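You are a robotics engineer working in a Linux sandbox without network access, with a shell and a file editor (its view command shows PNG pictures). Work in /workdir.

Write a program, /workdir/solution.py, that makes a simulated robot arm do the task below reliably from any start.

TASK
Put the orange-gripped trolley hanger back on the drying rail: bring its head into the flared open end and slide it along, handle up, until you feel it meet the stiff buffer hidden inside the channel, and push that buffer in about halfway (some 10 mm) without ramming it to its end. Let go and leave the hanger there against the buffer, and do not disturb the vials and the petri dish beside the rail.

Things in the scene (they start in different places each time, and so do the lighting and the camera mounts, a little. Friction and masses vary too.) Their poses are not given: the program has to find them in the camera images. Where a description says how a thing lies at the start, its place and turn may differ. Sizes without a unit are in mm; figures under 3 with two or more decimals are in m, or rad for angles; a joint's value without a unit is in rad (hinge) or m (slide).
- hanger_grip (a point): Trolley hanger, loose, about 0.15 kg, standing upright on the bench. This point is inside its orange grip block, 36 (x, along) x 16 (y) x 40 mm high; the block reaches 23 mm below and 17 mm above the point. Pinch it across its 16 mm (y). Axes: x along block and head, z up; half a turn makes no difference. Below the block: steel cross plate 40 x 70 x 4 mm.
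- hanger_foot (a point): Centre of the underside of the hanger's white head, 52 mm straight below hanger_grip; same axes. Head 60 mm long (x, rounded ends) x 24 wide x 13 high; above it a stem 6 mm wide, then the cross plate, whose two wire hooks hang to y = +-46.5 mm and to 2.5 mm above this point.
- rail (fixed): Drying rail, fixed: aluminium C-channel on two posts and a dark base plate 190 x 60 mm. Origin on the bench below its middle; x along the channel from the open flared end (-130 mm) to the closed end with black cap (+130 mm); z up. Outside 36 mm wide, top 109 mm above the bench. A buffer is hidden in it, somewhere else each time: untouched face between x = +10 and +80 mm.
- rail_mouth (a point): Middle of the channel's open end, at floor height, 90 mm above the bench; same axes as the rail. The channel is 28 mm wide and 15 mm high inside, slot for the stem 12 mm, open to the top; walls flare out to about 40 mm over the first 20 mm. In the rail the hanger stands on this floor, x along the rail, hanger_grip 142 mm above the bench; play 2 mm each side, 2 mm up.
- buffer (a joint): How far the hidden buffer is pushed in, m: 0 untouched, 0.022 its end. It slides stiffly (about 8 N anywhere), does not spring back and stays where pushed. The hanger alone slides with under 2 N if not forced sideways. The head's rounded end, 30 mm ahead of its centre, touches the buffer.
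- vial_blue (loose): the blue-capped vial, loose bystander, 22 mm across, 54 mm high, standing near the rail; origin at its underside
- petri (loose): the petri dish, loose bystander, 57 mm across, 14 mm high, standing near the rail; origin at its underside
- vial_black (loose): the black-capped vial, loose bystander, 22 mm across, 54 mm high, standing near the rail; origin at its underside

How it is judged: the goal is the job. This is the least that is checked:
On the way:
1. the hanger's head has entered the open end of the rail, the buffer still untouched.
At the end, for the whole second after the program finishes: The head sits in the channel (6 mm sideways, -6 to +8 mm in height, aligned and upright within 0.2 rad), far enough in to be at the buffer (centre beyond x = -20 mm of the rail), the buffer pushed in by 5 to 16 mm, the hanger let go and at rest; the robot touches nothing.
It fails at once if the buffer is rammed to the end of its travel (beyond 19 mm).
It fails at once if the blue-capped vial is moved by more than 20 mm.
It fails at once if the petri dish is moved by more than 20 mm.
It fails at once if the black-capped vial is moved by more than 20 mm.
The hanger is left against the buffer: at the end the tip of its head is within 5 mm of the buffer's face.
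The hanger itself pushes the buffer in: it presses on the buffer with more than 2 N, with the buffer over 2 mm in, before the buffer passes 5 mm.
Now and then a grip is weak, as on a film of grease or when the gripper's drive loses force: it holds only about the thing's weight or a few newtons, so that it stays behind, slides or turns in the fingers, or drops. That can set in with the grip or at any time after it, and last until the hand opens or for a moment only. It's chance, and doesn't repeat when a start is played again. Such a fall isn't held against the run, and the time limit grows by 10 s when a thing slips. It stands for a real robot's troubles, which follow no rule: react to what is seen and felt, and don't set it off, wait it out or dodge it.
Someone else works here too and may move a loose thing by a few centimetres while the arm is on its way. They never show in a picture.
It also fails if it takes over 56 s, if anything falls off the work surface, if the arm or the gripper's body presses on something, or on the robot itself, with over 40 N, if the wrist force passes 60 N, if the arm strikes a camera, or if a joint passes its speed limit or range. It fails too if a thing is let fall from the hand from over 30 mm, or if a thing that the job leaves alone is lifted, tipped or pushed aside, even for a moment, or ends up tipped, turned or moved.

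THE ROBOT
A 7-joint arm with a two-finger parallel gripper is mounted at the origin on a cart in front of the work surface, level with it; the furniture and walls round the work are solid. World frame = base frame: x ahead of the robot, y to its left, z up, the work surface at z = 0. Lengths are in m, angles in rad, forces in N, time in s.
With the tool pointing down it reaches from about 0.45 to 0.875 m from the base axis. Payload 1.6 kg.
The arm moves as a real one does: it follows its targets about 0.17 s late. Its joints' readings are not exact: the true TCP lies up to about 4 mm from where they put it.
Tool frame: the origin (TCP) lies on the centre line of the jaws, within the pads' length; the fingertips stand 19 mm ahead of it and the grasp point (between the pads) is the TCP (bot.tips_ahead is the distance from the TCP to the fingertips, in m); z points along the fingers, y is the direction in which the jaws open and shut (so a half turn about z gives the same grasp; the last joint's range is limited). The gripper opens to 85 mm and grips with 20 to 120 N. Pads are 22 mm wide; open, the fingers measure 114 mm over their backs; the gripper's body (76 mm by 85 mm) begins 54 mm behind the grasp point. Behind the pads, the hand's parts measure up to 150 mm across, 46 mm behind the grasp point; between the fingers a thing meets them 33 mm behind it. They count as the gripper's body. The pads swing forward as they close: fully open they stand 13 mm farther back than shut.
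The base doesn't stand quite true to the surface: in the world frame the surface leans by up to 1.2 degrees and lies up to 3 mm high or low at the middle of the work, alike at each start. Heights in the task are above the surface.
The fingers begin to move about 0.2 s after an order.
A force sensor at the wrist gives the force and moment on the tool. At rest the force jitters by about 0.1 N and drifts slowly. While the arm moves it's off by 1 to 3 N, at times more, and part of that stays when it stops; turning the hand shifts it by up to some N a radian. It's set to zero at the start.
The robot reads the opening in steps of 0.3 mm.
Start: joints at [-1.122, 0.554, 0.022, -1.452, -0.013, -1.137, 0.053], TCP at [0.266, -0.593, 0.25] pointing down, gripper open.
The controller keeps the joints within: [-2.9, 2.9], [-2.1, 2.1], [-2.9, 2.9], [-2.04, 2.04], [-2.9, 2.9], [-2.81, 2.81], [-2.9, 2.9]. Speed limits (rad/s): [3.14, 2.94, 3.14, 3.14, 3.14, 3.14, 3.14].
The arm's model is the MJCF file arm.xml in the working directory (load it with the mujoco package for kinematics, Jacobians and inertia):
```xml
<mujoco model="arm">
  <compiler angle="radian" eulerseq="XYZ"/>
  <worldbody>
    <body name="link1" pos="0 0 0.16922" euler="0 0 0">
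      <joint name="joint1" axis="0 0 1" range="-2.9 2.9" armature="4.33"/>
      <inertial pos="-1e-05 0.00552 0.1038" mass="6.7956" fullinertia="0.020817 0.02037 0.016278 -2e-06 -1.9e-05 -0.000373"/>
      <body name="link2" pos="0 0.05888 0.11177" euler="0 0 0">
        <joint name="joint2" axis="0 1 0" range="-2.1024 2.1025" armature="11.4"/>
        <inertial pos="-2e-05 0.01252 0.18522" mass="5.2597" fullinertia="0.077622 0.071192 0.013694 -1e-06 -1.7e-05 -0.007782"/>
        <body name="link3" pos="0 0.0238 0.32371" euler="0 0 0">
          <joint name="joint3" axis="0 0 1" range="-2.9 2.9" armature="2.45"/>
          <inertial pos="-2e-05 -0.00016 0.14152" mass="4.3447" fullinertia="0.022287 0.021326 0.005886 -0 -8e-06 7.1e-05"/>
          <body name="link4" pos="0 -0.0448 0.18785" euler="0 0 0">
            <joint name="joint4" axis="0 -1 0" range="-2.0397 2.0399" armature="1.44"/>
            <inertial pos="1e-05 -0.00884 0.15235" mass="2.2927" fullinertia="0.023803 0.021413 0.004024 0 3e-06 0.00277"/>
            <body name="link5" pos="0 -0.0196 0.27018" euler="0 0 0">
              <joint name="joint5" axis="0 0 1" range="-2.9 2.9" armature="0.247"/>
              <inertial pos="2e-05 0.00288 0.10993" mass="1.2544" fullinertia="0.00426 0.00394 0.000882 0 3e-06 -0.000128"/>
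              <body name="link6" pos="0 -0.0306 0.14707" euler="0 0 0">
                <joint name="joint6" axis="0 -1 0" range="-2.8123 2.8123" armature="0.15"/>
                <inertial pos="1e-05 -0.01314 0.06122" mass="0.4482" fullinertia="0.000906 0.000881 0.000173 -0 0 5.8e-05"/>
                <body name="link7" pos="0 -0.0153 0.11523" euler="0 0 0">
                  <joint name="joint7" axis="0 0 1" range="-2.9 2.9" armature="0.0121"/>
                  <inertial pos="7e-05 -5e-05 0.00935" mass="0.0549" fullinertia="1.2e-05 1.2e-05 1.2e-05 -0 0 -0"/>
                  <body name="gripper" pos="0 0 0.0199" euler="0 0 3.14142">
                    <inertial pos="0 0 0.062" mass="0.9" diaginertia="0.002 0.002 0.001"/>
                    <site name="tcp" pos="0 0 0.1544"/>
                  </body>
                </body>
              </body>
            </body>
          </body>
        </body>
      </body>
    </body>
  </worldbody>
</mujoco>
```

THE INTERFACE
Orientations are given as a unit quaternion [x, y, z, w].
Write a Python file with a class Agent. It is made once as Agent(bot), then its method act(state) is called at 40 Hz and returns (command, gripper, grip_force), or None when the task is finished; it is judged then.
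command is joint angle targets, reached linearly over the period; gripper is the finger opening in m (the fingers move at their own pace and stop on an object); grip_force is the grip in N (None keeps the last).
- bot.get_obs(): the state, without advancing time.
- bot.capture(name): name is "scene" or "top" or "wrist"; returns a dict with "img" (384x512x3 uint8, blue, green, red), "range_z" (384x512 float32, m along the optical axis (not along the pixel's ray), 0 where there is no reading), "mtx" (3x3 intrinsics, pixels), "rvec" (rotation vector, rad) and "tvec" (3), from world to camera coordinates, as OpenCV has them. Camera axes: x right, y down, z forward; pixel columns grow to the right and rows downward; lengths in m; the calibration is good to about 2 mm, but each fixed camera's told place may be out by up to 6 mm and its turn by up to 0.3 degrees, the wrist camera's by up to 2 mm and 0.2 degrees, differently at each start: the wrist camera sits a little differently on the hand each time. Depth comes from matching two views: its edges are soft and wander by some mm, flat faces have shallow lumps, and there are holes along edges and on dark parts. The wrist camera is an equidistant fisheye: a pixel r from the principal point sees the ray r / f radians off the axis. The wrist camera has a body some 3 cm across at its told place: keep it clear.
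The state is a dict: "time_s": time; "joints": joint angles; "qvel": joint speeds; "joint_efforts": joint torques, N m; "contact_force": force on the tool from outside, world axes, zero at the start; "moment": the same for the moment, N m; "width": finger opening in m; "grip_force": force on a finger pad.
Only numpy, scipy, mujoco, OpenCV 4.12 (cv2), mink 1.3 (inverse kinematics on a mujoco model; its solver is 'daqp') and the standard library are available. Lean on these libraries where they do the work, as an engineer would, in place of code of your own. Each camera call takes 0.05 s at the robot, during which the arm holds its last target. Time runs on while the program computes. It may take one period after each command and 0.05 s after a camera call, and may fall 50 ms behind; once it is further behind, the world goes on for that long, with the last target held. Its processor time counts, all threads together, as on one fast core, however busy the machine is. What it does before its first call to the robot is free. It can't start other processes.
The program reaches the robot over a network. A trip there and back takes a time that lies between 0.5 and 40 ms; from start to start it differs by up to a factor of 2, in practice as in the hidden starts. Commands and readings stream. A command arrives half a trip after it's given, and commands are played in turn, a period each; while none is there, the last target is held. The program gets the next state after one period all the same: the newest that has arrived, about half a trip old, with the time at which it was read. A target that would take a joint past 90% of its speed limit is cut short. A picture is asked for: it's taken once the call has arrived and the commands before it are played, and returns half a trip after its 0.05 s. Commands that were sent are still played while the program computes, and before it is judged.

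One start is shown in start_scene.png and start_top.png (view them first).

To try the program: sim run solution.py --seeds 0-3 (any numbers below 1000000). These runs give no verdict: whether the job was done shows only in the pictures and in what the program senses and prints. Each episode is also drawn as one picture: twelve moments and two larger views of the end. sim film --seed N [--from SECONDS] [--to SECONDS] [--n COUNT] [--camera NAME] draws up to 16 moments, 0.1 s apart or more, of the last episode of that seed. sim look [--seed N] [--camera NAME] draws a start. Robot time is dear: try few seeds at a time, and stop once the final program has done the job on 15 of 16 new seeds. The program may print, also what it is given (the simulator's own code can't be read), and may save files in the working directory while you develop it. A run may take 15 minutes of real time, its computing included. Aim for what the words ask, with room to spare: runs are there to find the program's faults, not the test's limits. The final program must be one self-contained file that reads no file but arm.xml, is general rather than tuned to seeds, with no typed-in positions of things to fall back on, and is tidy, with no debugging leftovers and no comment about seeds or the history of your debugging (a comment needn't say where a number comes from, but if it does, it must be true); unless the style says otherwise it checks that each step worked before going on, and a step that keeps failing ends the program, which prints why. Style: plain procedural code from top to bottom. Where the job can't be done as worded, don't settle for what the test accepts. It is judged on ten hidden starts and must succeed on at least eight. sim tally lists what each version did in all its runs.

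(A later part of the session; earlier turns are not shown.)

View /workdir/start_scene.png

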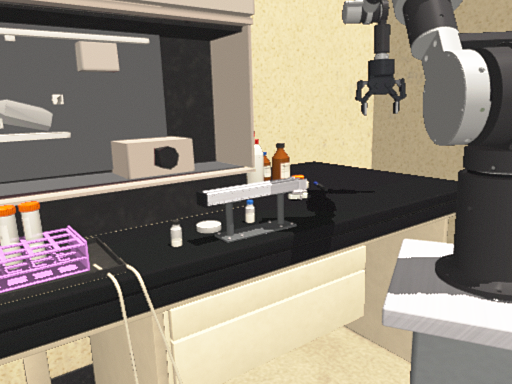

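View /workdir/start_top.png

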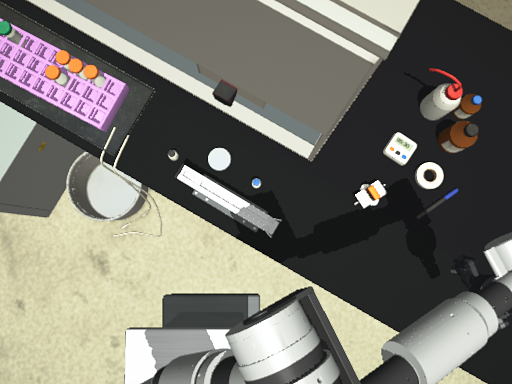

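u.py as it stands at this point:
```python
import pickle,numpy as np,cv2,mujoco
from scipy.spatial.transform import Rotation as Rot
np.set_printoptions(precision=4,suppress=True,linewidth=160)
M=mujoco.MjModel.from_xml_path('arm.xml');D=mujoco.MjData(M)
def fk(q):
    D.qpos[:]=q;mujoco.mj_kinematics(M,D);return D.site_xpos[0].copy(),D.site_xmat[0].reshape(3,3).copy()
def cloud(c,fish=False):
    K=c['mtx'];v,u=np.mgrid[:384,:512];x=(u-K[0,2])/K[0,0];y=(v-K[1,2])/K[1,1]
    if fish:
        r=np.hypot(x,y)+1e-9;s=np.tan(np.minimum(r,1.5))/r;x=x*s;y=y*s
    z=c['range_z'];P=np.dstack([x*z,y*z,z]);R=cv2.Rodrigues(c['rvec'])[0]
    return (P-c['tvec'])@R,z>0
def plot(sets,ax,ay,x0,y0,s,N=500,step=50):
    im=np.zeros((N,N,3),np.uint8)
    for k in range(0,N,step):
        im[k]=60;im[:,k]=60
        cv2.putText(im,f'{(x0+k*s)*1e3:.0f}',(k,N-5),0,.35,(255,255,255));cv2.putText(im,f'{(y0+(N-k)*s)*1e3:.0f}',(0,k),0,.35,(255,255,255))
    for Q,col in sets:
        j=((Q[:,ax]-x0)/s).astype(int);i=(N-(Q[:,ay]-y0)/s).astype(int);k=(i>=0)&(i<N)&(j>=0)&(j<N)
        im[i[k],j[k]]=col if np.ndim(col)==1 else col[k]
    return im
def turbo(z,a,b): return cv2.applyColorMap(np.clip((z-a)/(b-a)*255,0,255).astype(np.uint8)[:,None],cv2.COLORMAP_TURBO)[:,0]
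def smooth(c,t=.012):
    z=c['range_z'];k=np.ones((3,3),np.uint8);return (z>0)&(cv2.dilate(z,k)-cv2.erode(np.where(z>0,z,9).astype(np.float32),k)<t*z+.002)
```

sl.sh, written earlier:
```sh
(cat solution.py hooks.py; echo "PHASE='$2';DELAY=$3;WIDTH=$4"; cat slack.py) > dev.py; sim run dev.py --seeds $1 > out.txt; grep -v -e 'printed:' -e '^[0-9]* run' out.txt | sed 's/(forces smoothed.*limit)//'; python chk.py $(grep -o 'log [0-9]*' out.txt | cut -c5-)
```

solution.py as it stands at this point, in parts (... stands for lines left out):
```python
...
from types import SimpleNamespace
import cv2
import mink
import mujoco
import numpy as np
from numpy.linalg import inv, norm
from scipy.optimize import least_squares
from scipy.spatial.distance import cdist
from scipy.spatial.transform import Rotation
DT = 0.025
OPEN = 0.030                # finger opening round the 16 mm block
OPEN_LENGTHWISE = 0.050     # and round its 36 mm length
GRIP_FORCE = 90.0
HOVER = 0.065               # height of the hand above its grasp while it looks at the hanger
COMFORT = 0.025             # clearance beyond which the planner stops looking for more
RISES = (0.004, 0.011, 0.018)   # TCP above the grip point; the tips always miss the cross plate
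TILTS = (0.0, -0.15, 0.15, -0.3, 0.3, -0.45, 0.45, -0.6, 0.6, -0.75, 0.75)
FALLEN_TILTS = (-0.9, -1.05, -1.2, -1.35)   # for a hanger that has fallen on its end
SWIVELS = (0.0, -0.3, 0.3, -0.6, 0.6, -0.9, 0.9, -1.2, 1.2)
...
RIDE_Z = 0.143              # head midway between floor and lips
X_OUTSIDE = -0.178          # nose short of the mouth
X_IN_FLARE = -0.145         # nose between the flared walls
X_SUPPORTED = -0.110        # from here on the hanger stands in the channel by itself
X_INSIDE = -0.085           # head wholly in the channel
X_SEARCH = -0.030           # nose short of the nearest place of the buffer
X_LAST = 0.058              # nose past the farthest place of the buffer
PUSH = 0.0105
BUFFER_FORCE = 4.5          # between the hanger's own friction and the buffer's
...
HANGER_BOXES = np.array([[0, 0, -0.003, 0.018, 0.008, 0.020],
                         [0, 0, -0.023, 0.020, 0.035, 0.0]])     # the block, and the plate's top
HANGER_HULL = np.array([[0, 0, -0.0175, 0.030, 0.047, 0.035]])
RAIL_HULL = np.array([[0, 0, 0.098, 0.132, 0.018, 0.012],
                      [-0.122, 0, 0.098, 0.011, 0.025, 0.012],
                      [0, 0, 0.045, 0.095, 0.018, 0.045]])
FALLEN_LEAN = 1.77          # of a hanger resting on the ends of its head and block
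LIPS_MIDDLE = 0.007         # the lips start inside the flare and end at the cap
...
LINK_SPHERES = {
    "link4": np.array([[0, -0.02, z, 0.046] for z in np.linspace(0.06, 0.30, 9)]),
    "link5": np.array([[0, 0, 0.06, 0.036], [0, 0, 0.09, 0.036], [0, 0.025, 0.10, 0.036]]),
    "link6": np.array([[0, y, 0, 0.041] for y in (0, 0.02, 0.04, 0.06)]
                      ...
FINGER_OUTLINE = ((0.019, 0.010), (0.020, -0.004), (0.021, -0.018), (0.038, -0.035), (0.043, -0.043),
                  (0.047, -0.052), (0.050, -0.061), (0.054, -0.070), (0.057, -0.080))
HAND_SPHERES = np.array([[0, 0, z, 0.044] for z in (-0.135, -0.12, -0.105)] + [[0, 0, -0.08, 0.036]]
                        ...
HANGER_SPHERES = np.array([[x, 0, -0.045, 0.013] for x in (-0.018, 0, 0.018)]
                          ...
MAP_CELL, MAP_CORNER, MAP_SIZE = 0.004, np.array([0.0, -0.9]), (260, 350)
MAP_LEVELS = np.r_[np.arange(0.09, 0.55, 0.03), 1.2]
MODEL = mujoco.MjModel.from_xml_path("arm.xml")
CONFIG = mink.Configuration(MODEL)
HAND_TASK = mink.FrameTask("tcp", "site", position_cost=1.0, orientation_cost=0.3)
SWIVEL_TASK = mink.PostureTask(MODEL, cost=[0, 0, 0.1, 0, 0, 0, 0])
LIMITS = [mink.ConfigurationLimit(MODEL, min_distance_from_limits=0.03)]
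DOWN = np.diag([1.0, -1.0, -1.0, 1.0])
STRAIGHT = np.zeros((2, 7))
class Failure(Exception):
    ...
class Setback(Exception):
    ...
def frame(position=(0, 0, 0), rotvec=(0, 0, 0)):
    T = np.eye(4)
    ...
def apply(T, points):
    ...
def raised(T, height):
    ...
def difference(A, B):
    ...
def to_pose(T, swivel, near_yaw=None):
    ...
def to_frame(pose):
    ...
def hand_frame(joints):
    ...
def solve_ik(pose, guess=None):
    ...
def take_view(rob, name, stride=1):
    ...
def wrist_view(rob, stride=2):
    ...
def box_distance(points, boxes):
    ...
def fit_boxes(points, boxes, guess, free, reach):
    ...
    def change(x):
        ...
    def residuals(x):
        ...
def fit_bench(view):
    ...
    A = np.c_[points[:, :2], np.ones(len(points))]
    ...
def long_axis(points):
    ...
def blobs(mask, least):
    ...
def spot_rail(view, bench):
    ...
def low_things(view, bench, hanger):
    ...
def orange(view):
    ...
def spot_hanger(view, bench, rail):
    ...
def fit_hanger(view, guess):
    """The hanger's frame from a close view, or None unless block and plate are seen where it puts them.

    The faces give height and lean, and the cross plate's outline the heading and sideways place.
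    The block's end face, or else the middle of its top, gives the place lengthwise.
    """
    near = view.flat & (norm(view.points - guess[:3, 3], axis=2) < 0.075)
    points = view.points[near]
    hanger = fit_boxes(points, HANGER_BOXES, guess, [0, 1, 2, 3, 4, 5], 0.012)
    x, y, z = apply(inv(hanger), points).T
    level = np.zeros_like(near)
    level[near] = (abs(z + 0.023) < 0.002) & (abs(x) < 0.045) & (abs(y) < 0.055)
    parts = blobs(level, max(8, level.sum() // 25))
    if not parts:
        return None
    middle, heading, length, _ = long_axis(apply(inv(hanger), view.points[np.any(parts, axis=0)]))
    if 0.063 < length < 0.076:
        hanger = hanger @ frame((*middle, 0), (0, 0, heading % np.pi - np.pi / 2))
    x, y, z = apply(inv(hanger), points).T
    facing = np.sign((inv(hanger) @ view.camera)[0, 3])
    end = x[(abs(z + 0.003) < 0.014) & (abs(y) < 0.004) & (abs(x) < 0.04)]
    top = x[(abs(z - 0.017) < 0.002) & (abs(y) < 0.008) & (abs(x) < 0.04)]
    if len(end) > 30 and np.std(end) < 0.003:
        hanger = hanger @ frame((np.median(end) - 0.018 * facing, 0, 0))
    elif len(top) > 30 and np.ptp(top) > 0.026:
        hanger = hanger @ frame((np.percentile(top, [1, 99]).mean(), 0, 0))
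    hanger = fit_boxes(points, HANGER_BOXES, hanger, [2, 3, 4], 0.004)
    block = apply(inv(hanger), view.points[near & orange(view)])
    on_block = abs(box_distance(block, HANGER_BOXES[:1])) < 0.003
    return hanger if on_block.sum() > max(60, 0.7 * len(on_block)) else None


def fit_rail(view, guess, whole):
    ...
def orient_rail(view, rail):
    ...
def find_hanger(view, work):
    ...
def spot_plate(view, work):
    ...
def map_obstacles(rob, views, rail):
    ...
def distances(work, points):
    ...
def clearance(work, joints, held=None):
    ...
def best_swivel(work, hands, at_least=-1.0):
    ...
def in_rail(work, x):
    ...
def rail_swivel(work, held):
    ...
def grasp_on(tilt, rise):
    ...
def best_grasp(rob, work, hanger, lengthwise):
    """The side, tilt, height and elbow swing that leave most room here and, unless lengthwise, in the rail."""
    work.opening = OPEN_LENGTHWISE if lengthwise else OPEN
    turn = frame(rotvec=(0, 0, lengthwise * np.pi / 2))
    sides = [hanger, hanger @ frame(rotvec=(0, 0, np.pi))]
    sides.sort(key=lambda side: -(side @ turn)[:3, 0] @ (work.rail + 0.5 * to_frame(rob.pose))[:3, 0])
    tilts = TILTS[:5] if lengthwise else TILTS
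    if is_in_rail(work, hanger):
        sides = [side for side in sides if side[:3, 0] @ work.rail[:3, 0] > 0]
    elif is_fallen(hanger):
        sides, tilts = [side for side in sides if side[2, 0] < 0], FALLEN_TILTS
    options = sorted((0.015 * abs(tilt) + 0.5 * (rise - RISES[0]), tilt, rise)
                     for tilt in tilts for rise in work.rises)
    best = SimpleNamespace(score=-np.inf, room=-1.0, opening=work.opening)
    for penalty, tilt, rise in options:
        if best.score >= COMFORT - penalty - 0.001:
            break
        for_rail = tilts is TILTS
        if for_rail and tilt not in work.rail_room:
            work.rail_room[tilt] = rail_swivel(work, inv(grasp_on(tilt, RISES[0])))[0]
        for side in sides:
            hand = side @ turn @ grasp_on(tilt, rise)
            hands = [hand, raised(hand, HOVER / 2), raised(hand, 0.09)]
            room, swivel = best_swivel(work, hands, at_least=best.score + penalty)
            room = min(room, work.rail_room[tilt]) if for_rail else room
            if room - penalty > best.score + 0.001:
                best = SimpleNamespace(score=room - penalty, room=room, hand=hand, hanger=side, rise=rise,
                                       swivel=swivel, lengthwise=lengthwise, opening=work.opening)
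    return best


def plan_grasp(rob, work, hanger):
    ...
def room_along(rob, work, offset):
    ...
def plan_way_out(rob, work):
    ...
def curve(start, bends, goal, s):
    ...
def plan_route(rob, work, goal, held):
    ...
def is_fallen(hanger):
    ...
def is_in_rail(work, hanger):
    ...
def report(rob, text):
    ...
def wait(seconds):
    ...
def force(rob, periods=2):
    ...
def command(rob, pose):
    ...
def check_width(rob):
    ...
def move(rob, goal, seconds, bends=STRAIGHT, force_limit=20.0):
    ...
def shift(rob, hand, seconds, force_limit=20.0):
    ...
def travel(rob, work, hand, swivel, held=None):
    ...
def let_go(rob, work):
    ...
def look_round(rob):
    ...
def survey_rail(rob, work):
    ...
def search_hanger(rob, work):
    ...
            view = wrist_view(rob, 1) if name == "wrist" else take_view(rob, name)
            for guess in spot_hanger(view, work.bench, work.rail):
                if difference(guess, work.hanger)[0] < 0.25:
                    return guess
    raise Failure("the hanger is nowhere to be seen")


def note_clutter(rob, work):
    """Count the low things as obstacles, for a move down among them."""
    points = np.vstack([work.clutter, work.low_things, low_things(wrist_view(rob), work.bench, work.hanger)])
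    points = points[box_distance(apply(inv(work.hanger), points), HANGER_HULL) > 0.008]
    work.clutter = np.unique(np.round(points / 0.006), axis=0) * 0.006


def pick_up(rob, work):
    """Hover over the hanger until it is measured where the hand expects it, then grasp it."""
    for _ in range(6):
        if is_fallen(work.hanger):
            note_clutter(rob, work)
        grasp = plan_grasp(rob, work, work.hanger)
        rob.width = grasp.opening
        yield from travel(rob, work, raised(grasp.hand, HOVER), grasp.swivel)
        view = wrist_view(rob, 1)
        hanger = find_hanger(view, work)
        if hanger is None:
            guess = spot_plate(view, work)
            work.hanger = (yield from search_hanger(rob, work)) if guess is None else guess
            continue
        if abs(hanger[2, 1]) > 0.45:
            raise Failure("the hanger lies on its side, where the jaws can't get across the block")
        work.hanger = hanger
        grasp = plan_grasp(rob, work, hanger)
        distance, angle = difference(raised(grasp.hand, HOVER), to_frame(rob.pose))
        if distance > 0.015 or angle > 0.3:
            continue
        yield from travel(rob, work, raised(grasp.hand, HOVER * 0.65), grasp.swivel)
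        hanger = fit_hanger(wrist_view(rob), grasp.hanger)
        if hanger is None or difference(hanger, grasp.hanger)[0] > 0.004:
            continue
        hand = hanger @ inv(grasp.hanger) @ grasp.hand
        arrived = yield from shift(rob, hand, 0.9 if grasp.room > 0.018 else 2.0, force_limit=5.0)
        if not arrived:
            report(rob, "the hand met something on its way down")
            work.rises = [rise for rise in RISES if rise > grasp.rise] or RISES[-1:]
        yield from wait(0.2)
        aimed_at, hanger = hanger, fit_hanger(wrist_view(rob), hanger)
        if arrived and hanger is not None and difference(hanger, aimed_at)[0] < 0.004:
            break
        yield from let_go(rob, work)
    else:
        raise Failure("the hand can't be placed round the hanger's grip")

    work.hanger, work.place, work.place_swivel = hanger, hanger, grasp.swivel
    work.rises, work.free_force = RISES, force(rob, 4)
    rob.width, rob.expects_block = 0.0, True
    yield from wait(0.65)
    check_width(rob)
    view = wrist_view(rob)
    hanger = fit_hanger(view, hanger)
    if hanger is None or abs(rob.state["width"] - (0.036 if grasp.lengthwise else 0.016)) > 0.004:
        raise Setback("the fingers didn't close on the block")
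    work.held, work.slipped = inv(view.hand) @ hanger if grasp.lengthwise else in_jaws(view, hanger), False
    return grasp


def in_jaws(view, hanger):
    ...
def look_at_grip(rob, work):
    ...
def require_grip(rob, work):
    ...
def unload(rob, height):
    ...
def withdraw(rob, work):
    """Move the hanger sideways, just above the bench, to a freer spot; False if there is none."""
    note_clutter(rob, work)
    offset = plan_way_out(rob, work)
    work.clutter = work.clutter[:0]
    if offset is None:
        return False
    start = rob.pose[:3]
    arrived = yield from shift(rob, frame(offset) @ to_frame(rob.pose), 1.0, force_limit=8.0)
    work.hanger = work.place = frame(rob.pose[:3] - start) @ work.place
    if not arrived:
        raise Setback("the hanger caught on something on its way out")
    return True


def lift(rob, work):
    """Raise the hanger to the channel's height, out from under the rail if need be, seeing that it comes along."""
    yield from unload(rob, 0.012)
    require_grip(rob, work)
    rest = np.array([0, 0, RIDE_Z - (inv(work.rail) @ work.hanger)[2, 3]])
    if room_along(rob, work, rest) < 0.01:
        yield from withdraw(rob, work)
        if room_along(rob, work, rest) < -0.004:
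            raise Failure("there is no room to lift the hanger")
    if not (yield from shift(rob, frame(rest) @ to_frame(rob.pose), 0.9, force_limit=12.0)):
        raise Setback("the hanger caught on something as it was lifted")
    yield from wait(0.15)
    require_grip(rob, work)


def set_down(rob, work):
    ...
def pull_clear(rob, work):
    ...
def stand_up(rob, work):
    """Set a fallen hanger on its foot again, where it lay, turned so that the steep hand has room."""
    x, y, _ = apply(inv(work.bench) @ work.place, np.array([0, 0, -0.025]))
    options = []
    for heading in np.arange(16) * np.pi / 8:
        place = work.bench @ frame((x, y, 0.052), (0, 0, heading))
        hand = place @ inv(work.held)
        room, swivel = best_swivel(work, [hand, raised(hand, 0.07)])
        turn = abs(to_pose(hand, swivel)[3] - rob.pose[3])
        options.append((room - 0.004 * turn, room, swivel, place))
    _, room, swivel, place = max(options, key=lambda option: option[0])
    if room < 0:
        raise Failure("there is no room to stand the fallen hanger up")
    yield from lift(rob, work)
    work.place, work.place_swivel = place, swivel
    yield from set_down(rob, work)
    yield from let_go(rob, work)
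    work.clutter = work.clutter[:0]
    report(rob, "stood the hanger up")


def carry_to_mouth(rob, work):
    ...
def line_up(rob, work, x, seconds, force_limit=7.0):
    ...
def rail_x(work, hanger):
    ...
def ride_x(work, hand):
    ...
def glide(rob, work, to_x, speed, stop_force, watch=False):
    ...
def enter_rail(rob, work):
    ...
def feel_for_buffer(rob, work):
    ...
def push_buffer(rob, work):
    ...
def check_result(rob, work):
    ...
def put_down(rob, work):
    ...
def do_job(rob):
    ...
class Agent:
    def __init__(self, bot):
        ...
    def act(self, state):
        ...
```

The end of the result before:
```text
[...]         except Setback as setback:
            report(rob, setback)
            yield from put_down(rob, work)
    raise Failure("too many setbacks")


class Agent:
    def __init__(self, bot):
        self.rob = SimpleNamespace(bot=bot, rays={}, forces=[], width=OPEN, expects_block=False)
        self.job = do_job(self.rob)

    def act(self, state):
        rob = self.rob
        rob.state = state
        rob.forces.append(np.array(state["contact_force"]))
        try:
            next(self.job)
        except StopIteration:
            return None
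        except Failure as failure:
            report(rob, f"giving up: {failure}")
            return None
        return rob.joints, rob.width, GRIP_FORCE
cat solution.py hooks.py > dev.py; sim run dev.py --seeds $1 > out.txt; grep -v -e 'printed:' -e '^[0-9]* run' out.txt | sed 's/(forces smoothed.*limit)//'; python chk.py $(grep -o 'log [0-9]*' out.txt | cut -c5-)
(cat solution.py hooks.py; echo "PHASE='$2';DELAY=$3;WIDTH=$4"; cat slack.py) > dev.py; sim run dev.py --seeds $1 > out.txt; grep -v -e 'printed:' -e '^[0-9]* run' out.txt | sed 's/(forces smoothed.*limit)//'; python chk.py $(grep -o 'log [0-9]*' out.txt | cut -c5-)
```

```bash
cd /workdir && python - <<'E'
s=open('solution.py').read()
def r(a,b):
    global s
    assert s.count(a)==1,a
    s=s.replace(a,b)
r('"""Raise the hanger to the channel\'s height, out from under the rail if need be, seeing that it comes along."""','"""Raise the hanger to the channel\'s height, first out from under the rail if need be."""')
r("""    best = SimpleNamespace(score=-np.inf, room=-1.0, opening=work.opening)
""","""    for_rail = tilts is TILTS
    best = SimpleNamespace(score=-np.inf, room=-1.0, opening=work.opening)
""")
r("""        for_rail = tilts is TILTS
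        if for_rail and""","""        if for_rail and""")
r("""    note_clutter(rob, work)
    offset = plan_way_out(rob, work)
    work.clutter = work.clutter[:0]
""","""    clutter = work.clutter
    note_clutter(rob, work)
    offset = plan_way_out(rob, work)
    work.clutter = clutter
""")
open('solution.py','w').write(s)
E
python -m pyflakes solution.py 2>&1 | head; diff hooks.py hooks0.py; sh sl.sh 102 enter_rail 1.6 0.0162
```

```text
seed 102: ran (55.24 s, 1.05 s of it while the program computed)
  peaks : {'wrist_N': 12.97, 'joint_speed': 0.69}; upsets: ['hanger was moved 26 mm at 4.5 s']
     10.9 s: grasped the hanger
       SLACK at 15.5
     17.2 s: the hanger has slid out of the grasp
     19.3 s: searching for the hanger
     25.6 s: grasped the hanger
     26.3 s: the hanger slipped by 6.5 mm and 0.01 rad
     26.3 s: the grip doesn't hold
     32.0 s: grasped the hanger
     32.7 s: the hanger slipped by 7.1 mm and 0.07 rad
     32.7 s: the grip doesn't hold
     38.4 s: grasped the hanger
     39.1 s: the hanger slipped by 6.1 mm and 0.00 rad
     39.1 s: the grip doesn't hold
     44.8 s: grasped the hanger
     45.5 s: the hanger slipped by 8.7 mm and 0.03 rad
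     45.5 s: the grip doesn't hold
     51.1 s: grasped the hanger
     51.8 s: the hanger slipped by 6.1 mm and 0.00 rad
     51.8 s: the grip doesn't hold
     53.9 s: giving up: too many setbacks
    log 11516
seed 102 drawn, picture: /workdir/pics/film_71_102.png
11516 before [(53, 76), (100, 112), (125, 127), (134, 138)] after [] hanger [-292.6    7.7   20.1] tilt 0.88
     {'ente': ([-1.4, -1.3, -2.1], [0.2, 0.2, 0.4])}
```

```bash
cd /workdir && sim film --seed 102 --from 24.6 --to 28.5 --n 12 --camera wrist; sim film --seed 102 --from 24.6 --to 28.5 --n 12; cat hooks.py lg.py vw.py; ls d | grep 11516
```

```text
picture: /workdir/pics/part_2_102.png
picture: /workdir/pics/part_3_102.png

import pickle,sys,os,time
_A=Agent
class Agent(_A):
    def __init__(s,bot):
        s.log=[];s.caps=[];s.notes=[]
        def cap(n):
            c=bot.capture(n)
            s.caps.append((n,s.rob.state,s.where(),c));return c
        _A.__init__(s,SimpleNamespace(capture=cap,tips_ahead=bot.tips_ahead))
    def where(s):
        f=sys._getframe();o=[]
        while f: o.append(f.f_code.co_name);f=f.f_back
        return o[2:6]
    def act(s,st):
        r=_A.act(s,st)
        g=s.job;w=g.gi_frame.f_locals.get('work') if g.gi_frame else None;names=[]
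        while g is not None and g.gi_frame: names.append(g.gi_code.co_name);g=g.gi_yieldfrom
        if w is not None: s.w=w
        s.log.append((st,s.rob.pose.copy(),names,None if w is None else (w.rail.copy(),w.held)))
        if r is None:
            key=int(abs(s.caps[1][3]['tvec'][0])*1e5)
            w=getattr(s,'w',None)
            pickle.dump((s.log,s.caps,None if w is None else {k:v for k,v in vars(w).items() if k not in('obstacles','surface')}),open(f'd/r{key}.pk','wb'));print('log',key)
        return r
_pg=plan_grasp
def plan_grasp(rob,work,hanger):
    g=_pg(rob,work,hanger)
    if g.room<.018 or g.lengthwise: print('   tight',g.lengthwise,round(g.room*1e3),g.rise,g.swivel,round(to_pose(g.hand,0)[4],2),((inv(work.rail)@hanger)[:3,3]*1e3).round())
    return g
from u import *
import sys,solution as S
log,caps,w=pickle.load(open(f'd/r{sys.argv[1]}.pk','rb'))
t0,t1,st=float(sys.argv[2]),float(sys.argv[3]),int(sys.argv[4])
Ri=np.linalg.inv(w['rail'])
for s,pose,names,x in log[::st]:
    if t0<=s['time_s']<=t1:
        p=S.apply(Ri,S.hand_frame(s['joints'])[:3,3])*1e3;c=S.apply(Ri,pose[:3])*1e3
        print(f"{s['time_s']:.2f}",p.round(1),c.round(1),'F',(Ri[:3,:3]@s['contact_force']).round(1),'M',(Ri[:3,:3]@s['moment']).round(2),round(s['width']*1e3,1),round(s['grip_force']),'/'.join(names[1:]))
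from u import *
import sys,solution as S
from types import SimpleNamespace as N
inv=np.linalg.inv
log,caps,w=pickle.load(open(f'd/r{sys.argv[1]}.pk','rb'))
coh=inv(S.hand_frame(log[0][0]['joints']))@inv(S.frame(caps[0][3]['tvec'],caps[0][3]['rvec']))
def view(k,stride=1):
    n,st,wh,c=caps[k];return S.wrist_view(N(bot=N(capture=lambda n:c,tips_ahead=.019),rays={},state=st,camera_on_hand=coh),stride)
def six(T): return np.r_[T[:3,3]*1e3,np.degrees(Rot.from_matrix(T[:3,:3]).as_rotvec())].round(1)
if __name__=='__main__':
  rail=w['rail'];ims=[]
  for k,(n,st,wh,c) in enumerate(caps):
    if n!='wrist' or k==0: continue
    v=view(k,1 if k==3 else 2);x=[l[3] for l in log if l[0]['time_s']>=st['time_s']][0]
    r=S.fit_rail(v,rail,k==3)
    h=S.fit_hanger(v,v.hand@x[1]) if x and x[1] is not None else None
    print(k,round(st['time_s'],1),wh[1:3],'rail',None if r is None else six(inv(rail)@r),'' if h is None else ('held',six(S.DOWN@inv(v.hand)@h),six(inv(rail)@h)))
    if str(k) in sys.argv[2:]:
        Q=S.apply(inv(rail),v.points[v.flat]);Q=Q[(Q[:,2]>.07)&(abs(Q[:,1])<.06)];col=turbo(Q[:,2],.08,.165);x0=S.apply(inv(rail),v.hand[:3,3])[0]-.04 if k>3 else -.15
        ims.append(np.hstack([cv2.resize(c['img'],(666,500)),plot([(Q,col)],0,1,round(x0,2),-.05 if k>3 else -.15,.0002 if k>3 else .0006),plot([(Q,col)],1,2,-.05,.07,.0002)]))
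  if ims:cv2.imwrite('m.png',np.vstack(ims))
r11516.pk
```

View /workdir/pics/part_2_102.png

View /workdir/pics/part_3_102.png

```bash
cd /workdir && python lg.py 11516 24 27.5 4; cat slack.py; python vw.py 11516
```

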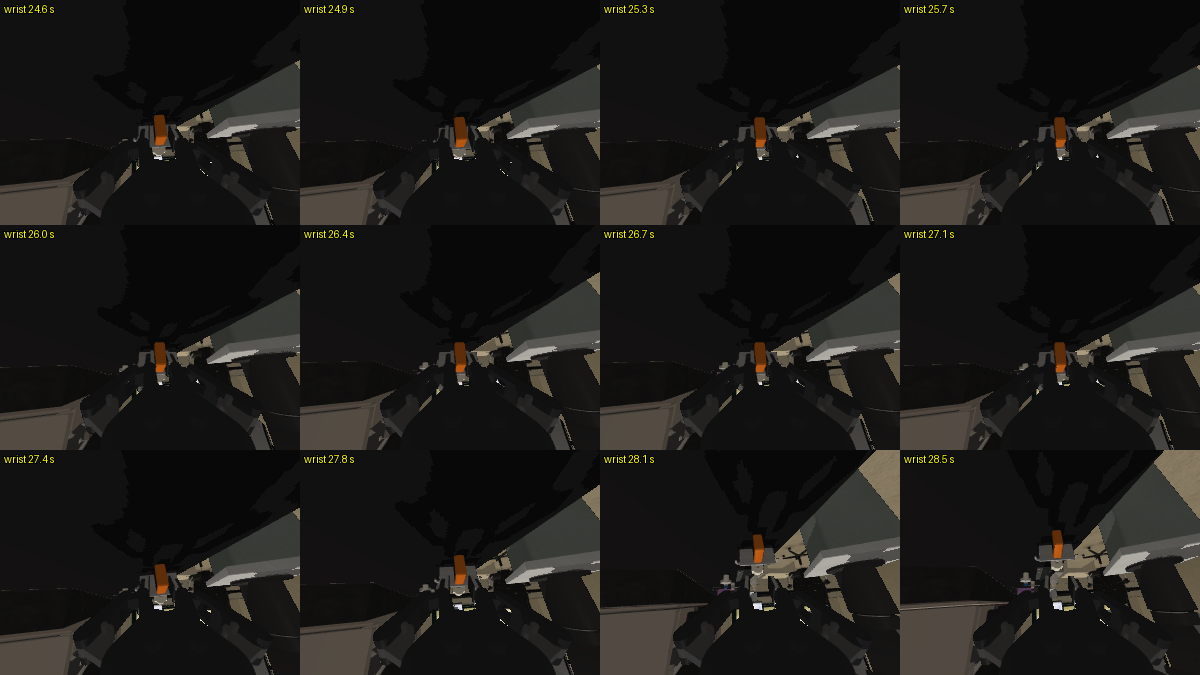

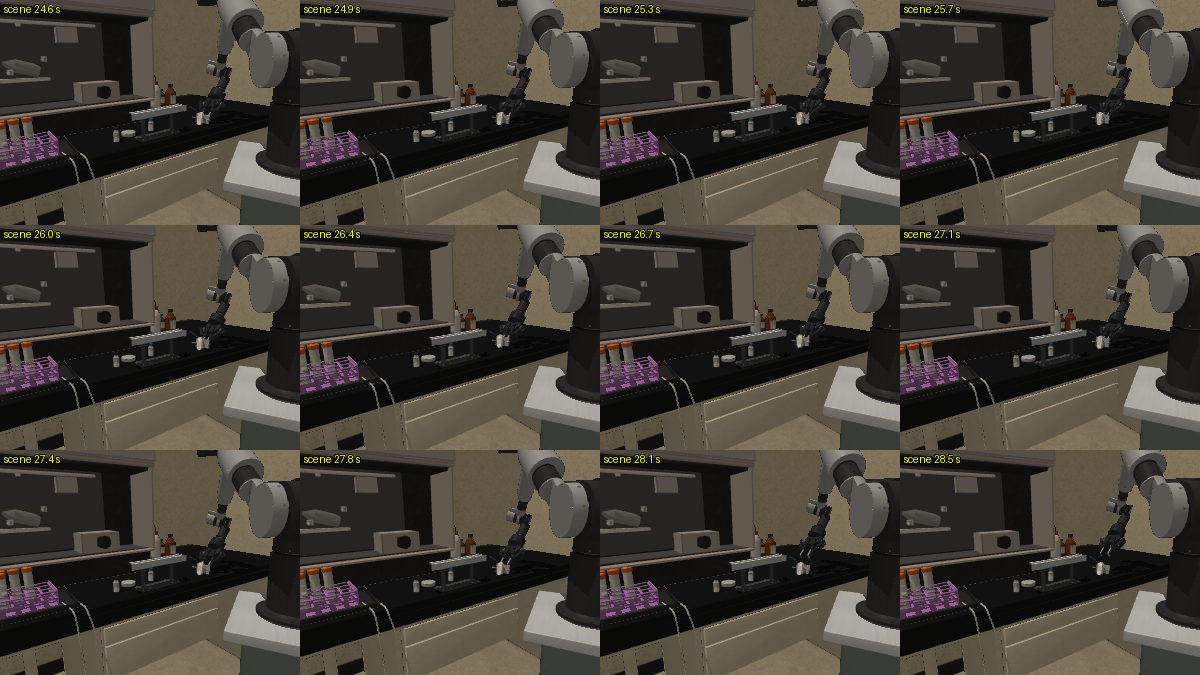

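```text
24.08 [-292.6   -8.2   68.9] [-292.6   -8.    53.7] F [-0.2  0.   0.2] M [-0.08  0.47 -0.  ] 30.0 0 pick_up/shift/move
24.18 [-292.7   -8.3   63.6] [-292.6   -8.    45. ] F [0.3 0.1 0.3] M [-0.09  0.5   0.01] 30.0 0 pick_up/shift/move
24.28 [-292.5   -8.2   55.8] [-292.6   -8.1   37.1] F [0.4 0.2 0.5] M [-0.07  0.5   0.  ] 30.0 0 pick_up/shift/move
24.38 [-292.3   -8.    47. ] [-292.6   -8.1   31.5] F [ 0.7 -0.  -0.3] M [-0.11  0.51 -0.01] 30.0 0 pick_up/shift/move
24.48 [-292.1   -8.    38.9] [-292.6   -8.1   28.7] F [ 0.  -0.5 -0.1] M [-0.09  0.5   0.01] 30.0 0 pick_up/shift/move
24.58 [-292.1   -7.9   32.9] [-292.6   -8.1   28.3] F [-0.1 -0.1  0. ] M [-0.12  0.51  0.  ] 30.0 0 pick_up/shift/move
24.68 [-292.2   -7.9   29.6] [-292.6   -8.1   28.3] F [ 0.  -0.5 -0.5] M [-0.1   0.5   0.01] 30.0 0 pick_up/wait
24.78 [-292.4   -8.    28.7] [-292.6   -8.1   28.3] F [ 0.3 -0.8  0. ] M [-0.11  0.5   0.  ] 30.0 0 pick_up/wait
24.98 [-292.7   -8.2   28.6] [-292.6   -8.1   28.3] F [ 0.1 -0.3 -0.1] M [-0.11  0.49  0.01] 30.0 0 pick_up/wait
25.07 [-292.7   -8.2   28.6] [-292.6   -8.1   28.3] F [ 0.1 -0.2 -0.2] M [-0.11  0.5  -0.  ] 30.0 0 pick_up/wait
25.18 [-292.7   -8.2   28.6] [-292.6   -8.1   28.3] F [ 0.3 -0.2 -0. ] M [-0.09  0.47 -0.  ] 26.3 0 pick_up/wait
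25.27 [-292.6   -8.2   28.5] [-292.6   -8.1   28.3] F [ 0.5 -0.1  2.4] M [-0.02  0.13  0.  ] 14.6 89 pick_up/wait
25.38 [-292.6   -8.2   28.5] [-292.6   -8.1   28.3] F [ 0.6 -0.2  2.8] M [-0.02  0.08 -0.01] 14.6 89 pick_up/wait
25.48 [-292.6   -8.1   28.4] [-292.6   -8.1   28.3] F [ 0.4 -0.2  3.1] M [-0.04  0.05 -0.01] 14.6 90 pick_up/wait
25.73 [-292.6   -8.1   28.4] [-292.5   -8.1   28.4] F [ 0.1 -0.6  4.2] M [-0.05 -0.09 -0.07] 14.6 90 stand_up/lift/unload/shift/move
25.83 [-292.6   -8.1   28.4] [-292.5   -8.2   31.6] F [ 0.2 -0.4  4.9] M [-0.01 -0.14 -0.02] 14.6 90 stand_up/lift/unload/shift/move
25.93 [-292.6   -8.1   28.4] [-292.5   -8.2   37. ] F [-0.  -0.8  3.7] M [-0.07  0.01 -0.05] 14.6 90 stand_up/lift/unload/shift/move
26.03 [-292.9   -8.4   29.5] [-292.5   -8.3   40.1] F [-0.   0.3 -2.1] M [-0.15  0.73 -0.  ] 14.6 90 stand_up/lift/unload/shift/move
26.13 [-292.8   -8.6   34.2] [-292.5   -8.3   40.3] F [-0.1  0.3 -0.9] M [-0.14  0.69 -0.  ] 14.6 90 stand_up/lift/unload/wait
26.23 [-292.9   -8.8   38.4] [-292.5   -8.3   40.3] F [ 0.1  0.3 -0.9] M [-0.13  0.67  0.  ] 14.6 90 stand_up/lift/unload/wait
26.43 [-292.6   -8.5   40.1] [-292.6   -8.3   39.9] F [ 0.2 -0.3 -1.2] M [-0.14  0.69  0.01] 14.6 90 put_down/set_down/shift/move
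26.53 [-292.5   -8.4   40.2] [-293.    -8.6   38.2] F [ 0.1 -0.3 -1. ] M [-0.14  0.69 -0.  ] 14.6 90 put_down/set_down/shift/move
26.63 [-292.4   -8.3   40.3] [-293.7   -8.9   35.8] F [-0.1 -0.5 -0.7] M [-0.15  0.69 -0.  ] 14.6 90 put_down/set_down/shift/move
26.73 [-292.4   -8.3   39.2] [-294.2   -9.1   34.1] F [ 0.4 -0.1 -1.2] M [-0.13  0.67  0.01] 14.6 90 put_down/set_down/shift/move
26.83 [-292.7   -8.8   36.7] [-294.3   -9.2   33.7] F [ 0.  -0.1 -0.8] M [-0.15  0.7  -0.02] 14.6 90 put_down/set_down/shift/move
26.93 [-293.    -9.    34.5] [-294.3   -9.2   33.7] F [ 0.4 -0.2 -1.5] M [-0.15  0.7  -0.01] 14.6 90 put_down/set_down/wait
27.03 [-293.4   -9.    33.6] [-294.3   -9.2   33.7] F [ 0.2  0.4 -1.1] M [-0.14  0.7   0.01] 14.6 90 put_down/let_go
27.13 [-293.8   -9.1   33.6] [-294.3   -9.2   33.7] F [ 0.1  0.2 -0.9] M [-0.14  0.7   0.01] 14.6 90 put_down/let_go
27.23 [-294.1   -9.1   33.6] [-294.3   -9.2   33.7] F [ 0.4  0.3 -1. ] M [-0.15  0.7   0.01] 14.6 90 put_down/let_go
27.33 [-294.1   -9.    33.8] [-294.3   -9.2   33.7] F [ 0.  -0.   0.7] M [-0.1   0.5  -0.01] 25.5 0 put_down/let_go/shift/move
27.43 [-294.1   -9.    33.8] [-294.2   -9.2   35.6] F [0.1 0.2 0.3] M [-0.12  0.5   0.01] 30.0 0 put_down/let_go/shift/move

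_B=Agent
class Agent(_B):
    on=None;t0=None
    def act(s,st):
        r=_B.act(s,st)
        if r is None: return r
        names=s.log[-1][2]
        if s.t0 is None and PHASE in names: s.t0=st['time_s']
        if s.on is None and s.t0 is not None and st['time_s']>s.t0+DELAY: s.on=True;print('   SLACK at',st['time_s'])
        if s.on and r[1]>0: s.on=False
        return (r[0],WIDTH,20.) if s.on else r
3 2.8 ['wrist_view', 'survey_rail'] rail [ 0.   1.6  0.3 -0.  -0.  -0. ] 
4 6.1 ['wrist_view', 'pick_up'] rail [ 0.  -1.7 -0.8 -0.  -0.  -0. ] 
5 8.1 ['wrist_view', 'pick_up'] rail None 
6 9.0 ['wrist_view', 'pick_up'] rail None 
7 10.2 ['wrist_view', 'pick_up'] rail None 
8 10.9 ['wrist_view', 'pick_up'] rail None ('held', array([ 0.1,  0.5, -4.5,  0. , -0.5,  1.5]), array([-176.2, -110.7,   52.1,   -0.3,   -0.1,   37.8]))
9 11.6 ['wrist_view', 'look_at_grip'] rail None ('held', array([ 0.2,  0.7, -4.5, -0. , -0.3,  3. ]), array([-176.1, -110.4,   63.3,   -0.3,    0.1,   39.3]))
10 12.7 ['wrist_view', 'look_at_grip'] rail None ('held', array([ 0.2,  0.5, -4.5, -0.1, -0.2,  2.9]), array([-174.5, -111.6,  143. ,   -0.4,    0.1,   39.2]))
11 13.9 ['wrist_view', 'look_at_grip'] rail [ 0.   0.2 -0.  -0.  -0.  -0. ] ('held', array([ 0. ,  0.4, -4.4, -0.3, -0.2,  0.5]), array([-177.8,   -0.1,  143.8,   -0.4,    0.3,    0.8]))
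12 14.5 ['wrist_view', 'look_at_grip'] rail [ 0. -0.  0. -0. -0. -0.] ('held', array([ 0.2,  0.4, -4.4, -0.2, -0.1,  1.6]), array([-169.9,    0.6,  143. ,   -0.1,    0.4,    1.7]))
13 17.2 ['wrist_view', 'look_at_grip'] rail [ 0.   1.3  0.3 -0.  -0.  -0. ] 
14 19.3 ['wrist_view', 'pick_up'] rail [ 0.   1.3  0.2 -0.  -0.  -0. ] 
15 20.2 ['wrist_view', 'search_hanger'] rail [ 0.   0.6  0.4 -0.  -0.  -0. ] 
16 20.2 ['wrist_view', 'note_clutter'] rail [ 0.   0.   0.5 -0.  -0.  -0. ] 
17 22.8 ['wrist_view', 'pick_up'] rail None 
18 23.6 ['wrist_view', 'pick_up'] rail None 
19 24.8 ['wrist_view', 'pick_up'] rail None 
20 25.6 ['wrist_view', 'pick_up'] rail None ('held', array([  2.5,   0.9, -10.1,  -0.1,  51.8,  -0.3]), array([-286.5,   -7.3,   20. ,  136.6,   16.4, -111.6]))
21 26.3 ['wrist_view', 'look_at_grip'] rail None ('held', array([  7.8,  -0.6, -16.7,   2.3,  50.5,   4.6]), array([-285.5,   -5.7,   23.1,  133.5,    9.6, -110.8]))
22 28.3 ['wrist_view', 'note_clutter'] rail None 
23 29.2 ['wrist_view', 'pick_up'] rail None 
24 30.0 ['wrist_view', 'pick_up'] rail None 
25 31.2 ['wrist_view', 'pick_up'] rail None 
26 32.0 ['wrist_view', 'pick_up'] rail None ('held', array([ 2.4,  1.1, -9.8, -0.2, 52. ,  0. ]), array([-286.8,   -4.8,   20.1,  135.6,   13.1, -109.9]))
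27 32.7 ['wrist_view', 'look_at_grip'] rail None ('held', array([  8.9,   0.7, -16.1,   4.3,  47.2,  10.3]), array([-286.6,   -5. ,   22.5,  126.5,    0.1, -109.8]))
28 34.7 ['wrist_view', 'note_clutter'] rail None 
29 35.6 ['wrist_view', 'pick_up'] rail None 
30 36.4 ['wrist_view', 'pick_up'] rail None 
31 37.6 ['wrist_view', 'pick_up'] rail None 
32 38.4 ['wrist_view', 'pick_up'] rail None ('held', array([ 2.4,  1.1, -9.9,  0.1, 51.8, -0.5]), array([-287. ,   -1.7,   20.3,  135.8,   14.2, -110.8]))
33 39.1 ['wrist_view', 'look_at_grip'] rail None ('held', array([  7.8,   1.3, -16.5,   1.5,  51.1,   3.1]), array([-285.7,   -2.3,   23.3,  133.5,    9.7, -109.8]))
34 41.1 ['wrist_view', 'note_clutter'] rail None 
35 42.0 ['wrist_view', 'pick_up'] rail None 
36 42.8 ['wrist_view', 'pick_up'] rail None 
37 44.0 ['wrist_view', 'pick_up'] rail None 
38 44.8 ['wrist_view', 'pick_up'] rail None ('held', array([  2.7,   1.4, -10.5,  -0.2,  51.5,  -0.7]), array([-291.9,    1.2,   19.5,  135.8,   14.2, -110.3]))
39 45.5 ['wrist_view', 'look_at_grip'] rail None ('held', array([  7.5,   3.2, -16.5,   0.7,  50.8,   1.2]), array([-290.4,   -1. ,   23.2,  134.2,   11.5, -110.4]))
40 47.5 ['wrist_view', 'note_clutter'] rail None 
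41 48.3 ['wrist_view', 'pick_up'] rail None 
42 49.2 ['wrist_view', 'pick_up'] rail None 
43 50.4 ['wrist_view', 'pick_up'] rail None 
44 51.1 ['wrist_view', 'pick_up'] rail None ('held', array([  2.6,   1.1, -10.1,  -0. ,  51.6,  -0.6]), array([-291.8,    5.9,   20.1,  135. ,   12.7, -109.4]))
45 51.8 ['wrist_view', 'look_at_grip'] rail None ('held', array([  8.6,  -0.6, -17.3,   3.9,  50. ,   8.2]), array([-290.8,    7. ,   22.1,  129.8,    1.7, -106.6]))
```

```bash
cd /workdir && cat > t.py <<'E'
import sys;sys.argv=['x','11516']
from vw import *
rail=w['rail'];ims=[]
for k in (20,21):
    st=caps[k][1];v=view(k,2);x=[l[3] for l in log if l[0]['time_s']>=caps[20][1]['time_s']+.1][0]
    g=v.hand@x[1]
    near=v.flat&(np.linalg.norm(v.points-g[:3,3],axis=2)<.075);P=v.points[near]
    h=S.fit_boxes(P,S.HANGER_BOXES,g,[0,1,2,3,4,5],.012)
    print(k,six(inv(g)@h),six(inv(g)@S.fit_hanger(v,g)))
    Q=S.apply(inv(g),P);col=v.img[near];col=np.clip(col.astype(int)*2+30,0,255).astype(np.uint8)
    ims.append(np.hstack([plot([(Q,col)],0,2,-.05,-.06,.0002),plot([(Q,col)],1,2,-.05,-.06,.0002),plot([(Q,col)],0,1,-.05,-.05,.0002)]))
cv2.imwrite('m.png',np.vstack(ims))
E
python t.py
```

View /workdir/m.png

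```text
20 [ 0.7  3.2  0.1 -0.1 -0.7 -5. ] [-0.   0.1  0.   0.   0.1 -0.3]
21 [ 0.2 -1.4  0.   0.2 -0.  -2.2] [ 6.5 -1.6  0.   0.1 -0.6 -2.2]
```

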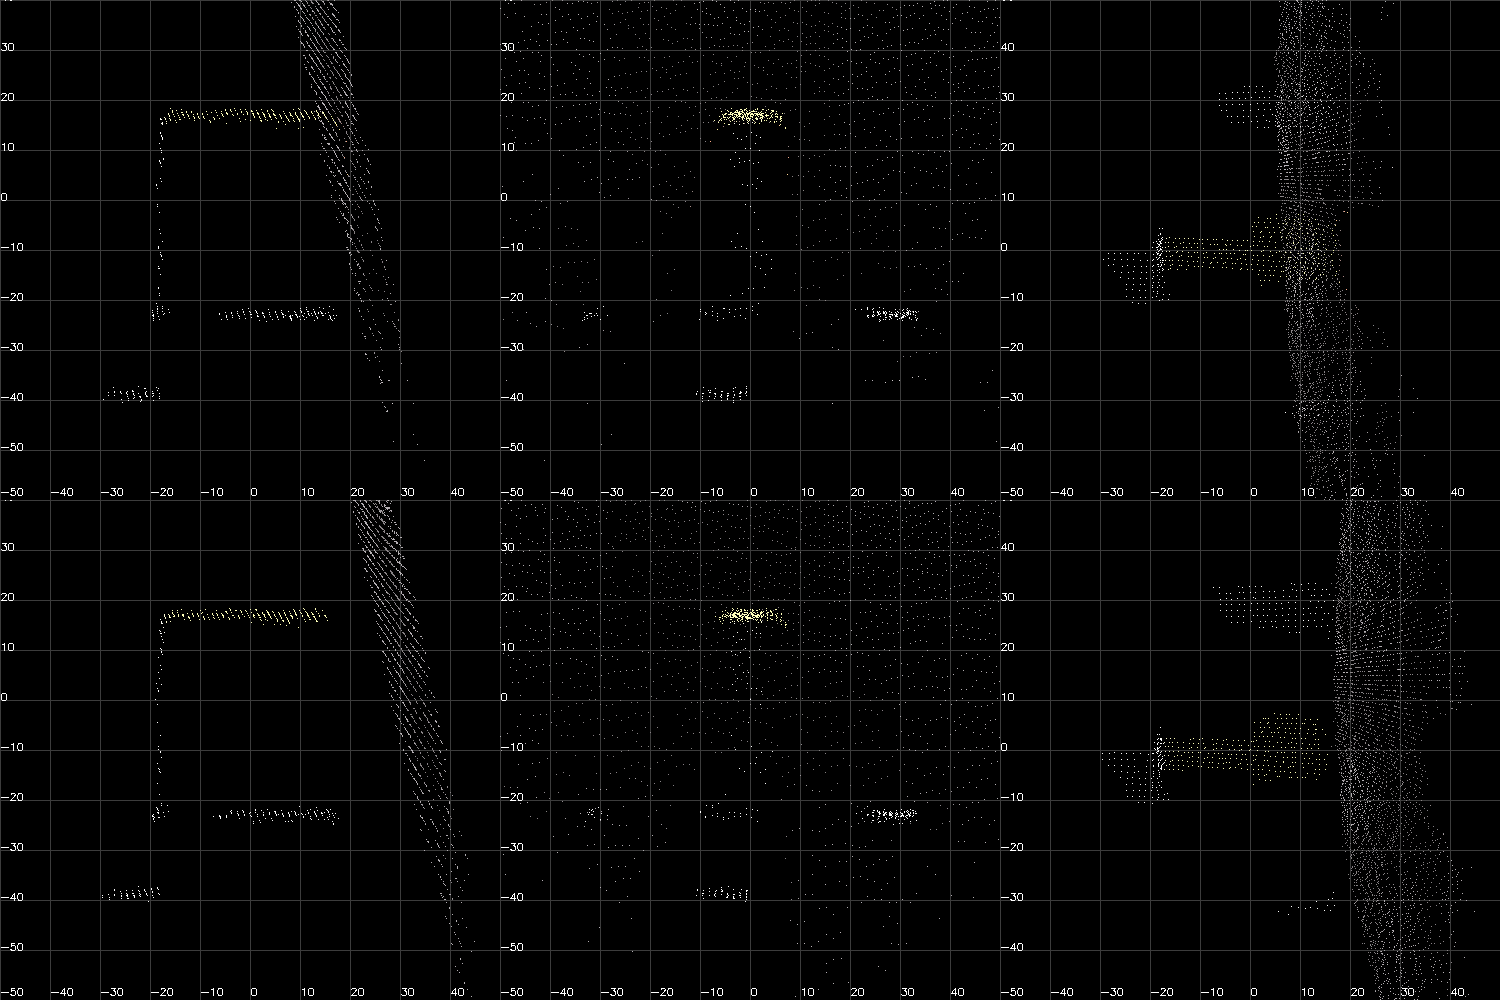

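```bash
cd /workdir && cp solution.py old.py && python - <<'E'
s=open('solution.py').read()
def r(a,b):
    global s
    assert s.count(a)==1,a
    s=s.replace(a,b)
r("""    points = view.points[near]
    hanger = fit_boxes(points, HANGER_BOXES, guess""","""    points, is_orange = view.points[near], orange(view)[near]
    hanger = fit_boxes(points, HANGER_BOXES, guess""")
r("top = x[(abs(z - 0.017)","top = x[is_orange & (abs(z - 0.017)")
r("view.points[near & orange(view)])","points[is_orange])")
open('solution.py','w').write(s)
E
python t.py; cat > t2.py <<'E'
from u import *
import glob,os,solution as S,old as O
from types import SimpleNamespace as N
inv=np.linalg.inv
n=0;rays={}
for f in sorted(glob.glob('d/r*.pk'),key=os.path.getmtime)[-30:]:
    log,caps,w=pickle.load(open(f,'rb'))
    if w is None: continue
    coh=inv(S.hand_frame(log[0][0]['joints']))@inv(S.frame(caps[0][3]['tvec'],caps[0][3]['rvec']))
    for k,(nm,st,wh,c) in enumerate(caps):
        if nm!='wrist' or k<4: continue
        v=S.wrist_view(N(bot=N(capture=lambda n:c,tips_ahead=.019),rays={},state=st,camera_on_hand=coh),2)
        x=[l[3] for l in log if l[0]['time_s']>=st['time_s']][0]
        if x and x[1] is not None: g=v.hand@x[1]
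        else:
            gs=S.spot_hanger(v,w['bench'],w['rail'])
            if not gs: continue
            g=gs[0]
        a,b=O.fit_hanger(v,g),S.fit_hanger(v,g);n+=1
        if (a is None)!=(b is None): print(f,k,wh[1],'none',a is None,b is None)
        elif a is not None and S.difference(a,b)[0]>.0004: print(f,k,wh[1],'fallen' if S.is_fallen(a) else '',round(S.difference(a,b)[0]*1e3,1),round(S.difference(a,g)[0]*1e3,1),round(S.difference(b,g)[0]*1e3,1))
print(n)
E
python t2.py
```

```text
20 [ 0.7  3.2  0.1 -0.1 -0.7 -5. ] [-0.   0.1  0.   0.   0.1 -0.3]
21 [ 0.2 -1.4  0.   0.2 -0.  -2.2] [-1.3 -1.3 -0.   0.2 -0.7 -2.2]
d/r11516.pk 21 wrist_view fallen 7.5 2.0 5.5
d/r11516.pk 27 wrist_view fallen 7.4 2.6 6.0
d/r11516.pk 33 wrist_view fallen 7.6 2.4 5.2
d/r11516.pk 38 wrist_view fallen 0.5 0.0 0.5
d/r11516.pk 39 wrist_view fallen 7.3 1.0 8.2
d/r11516.pk 45 wrist_view fallen 7.7 3.5 5.0
482
```

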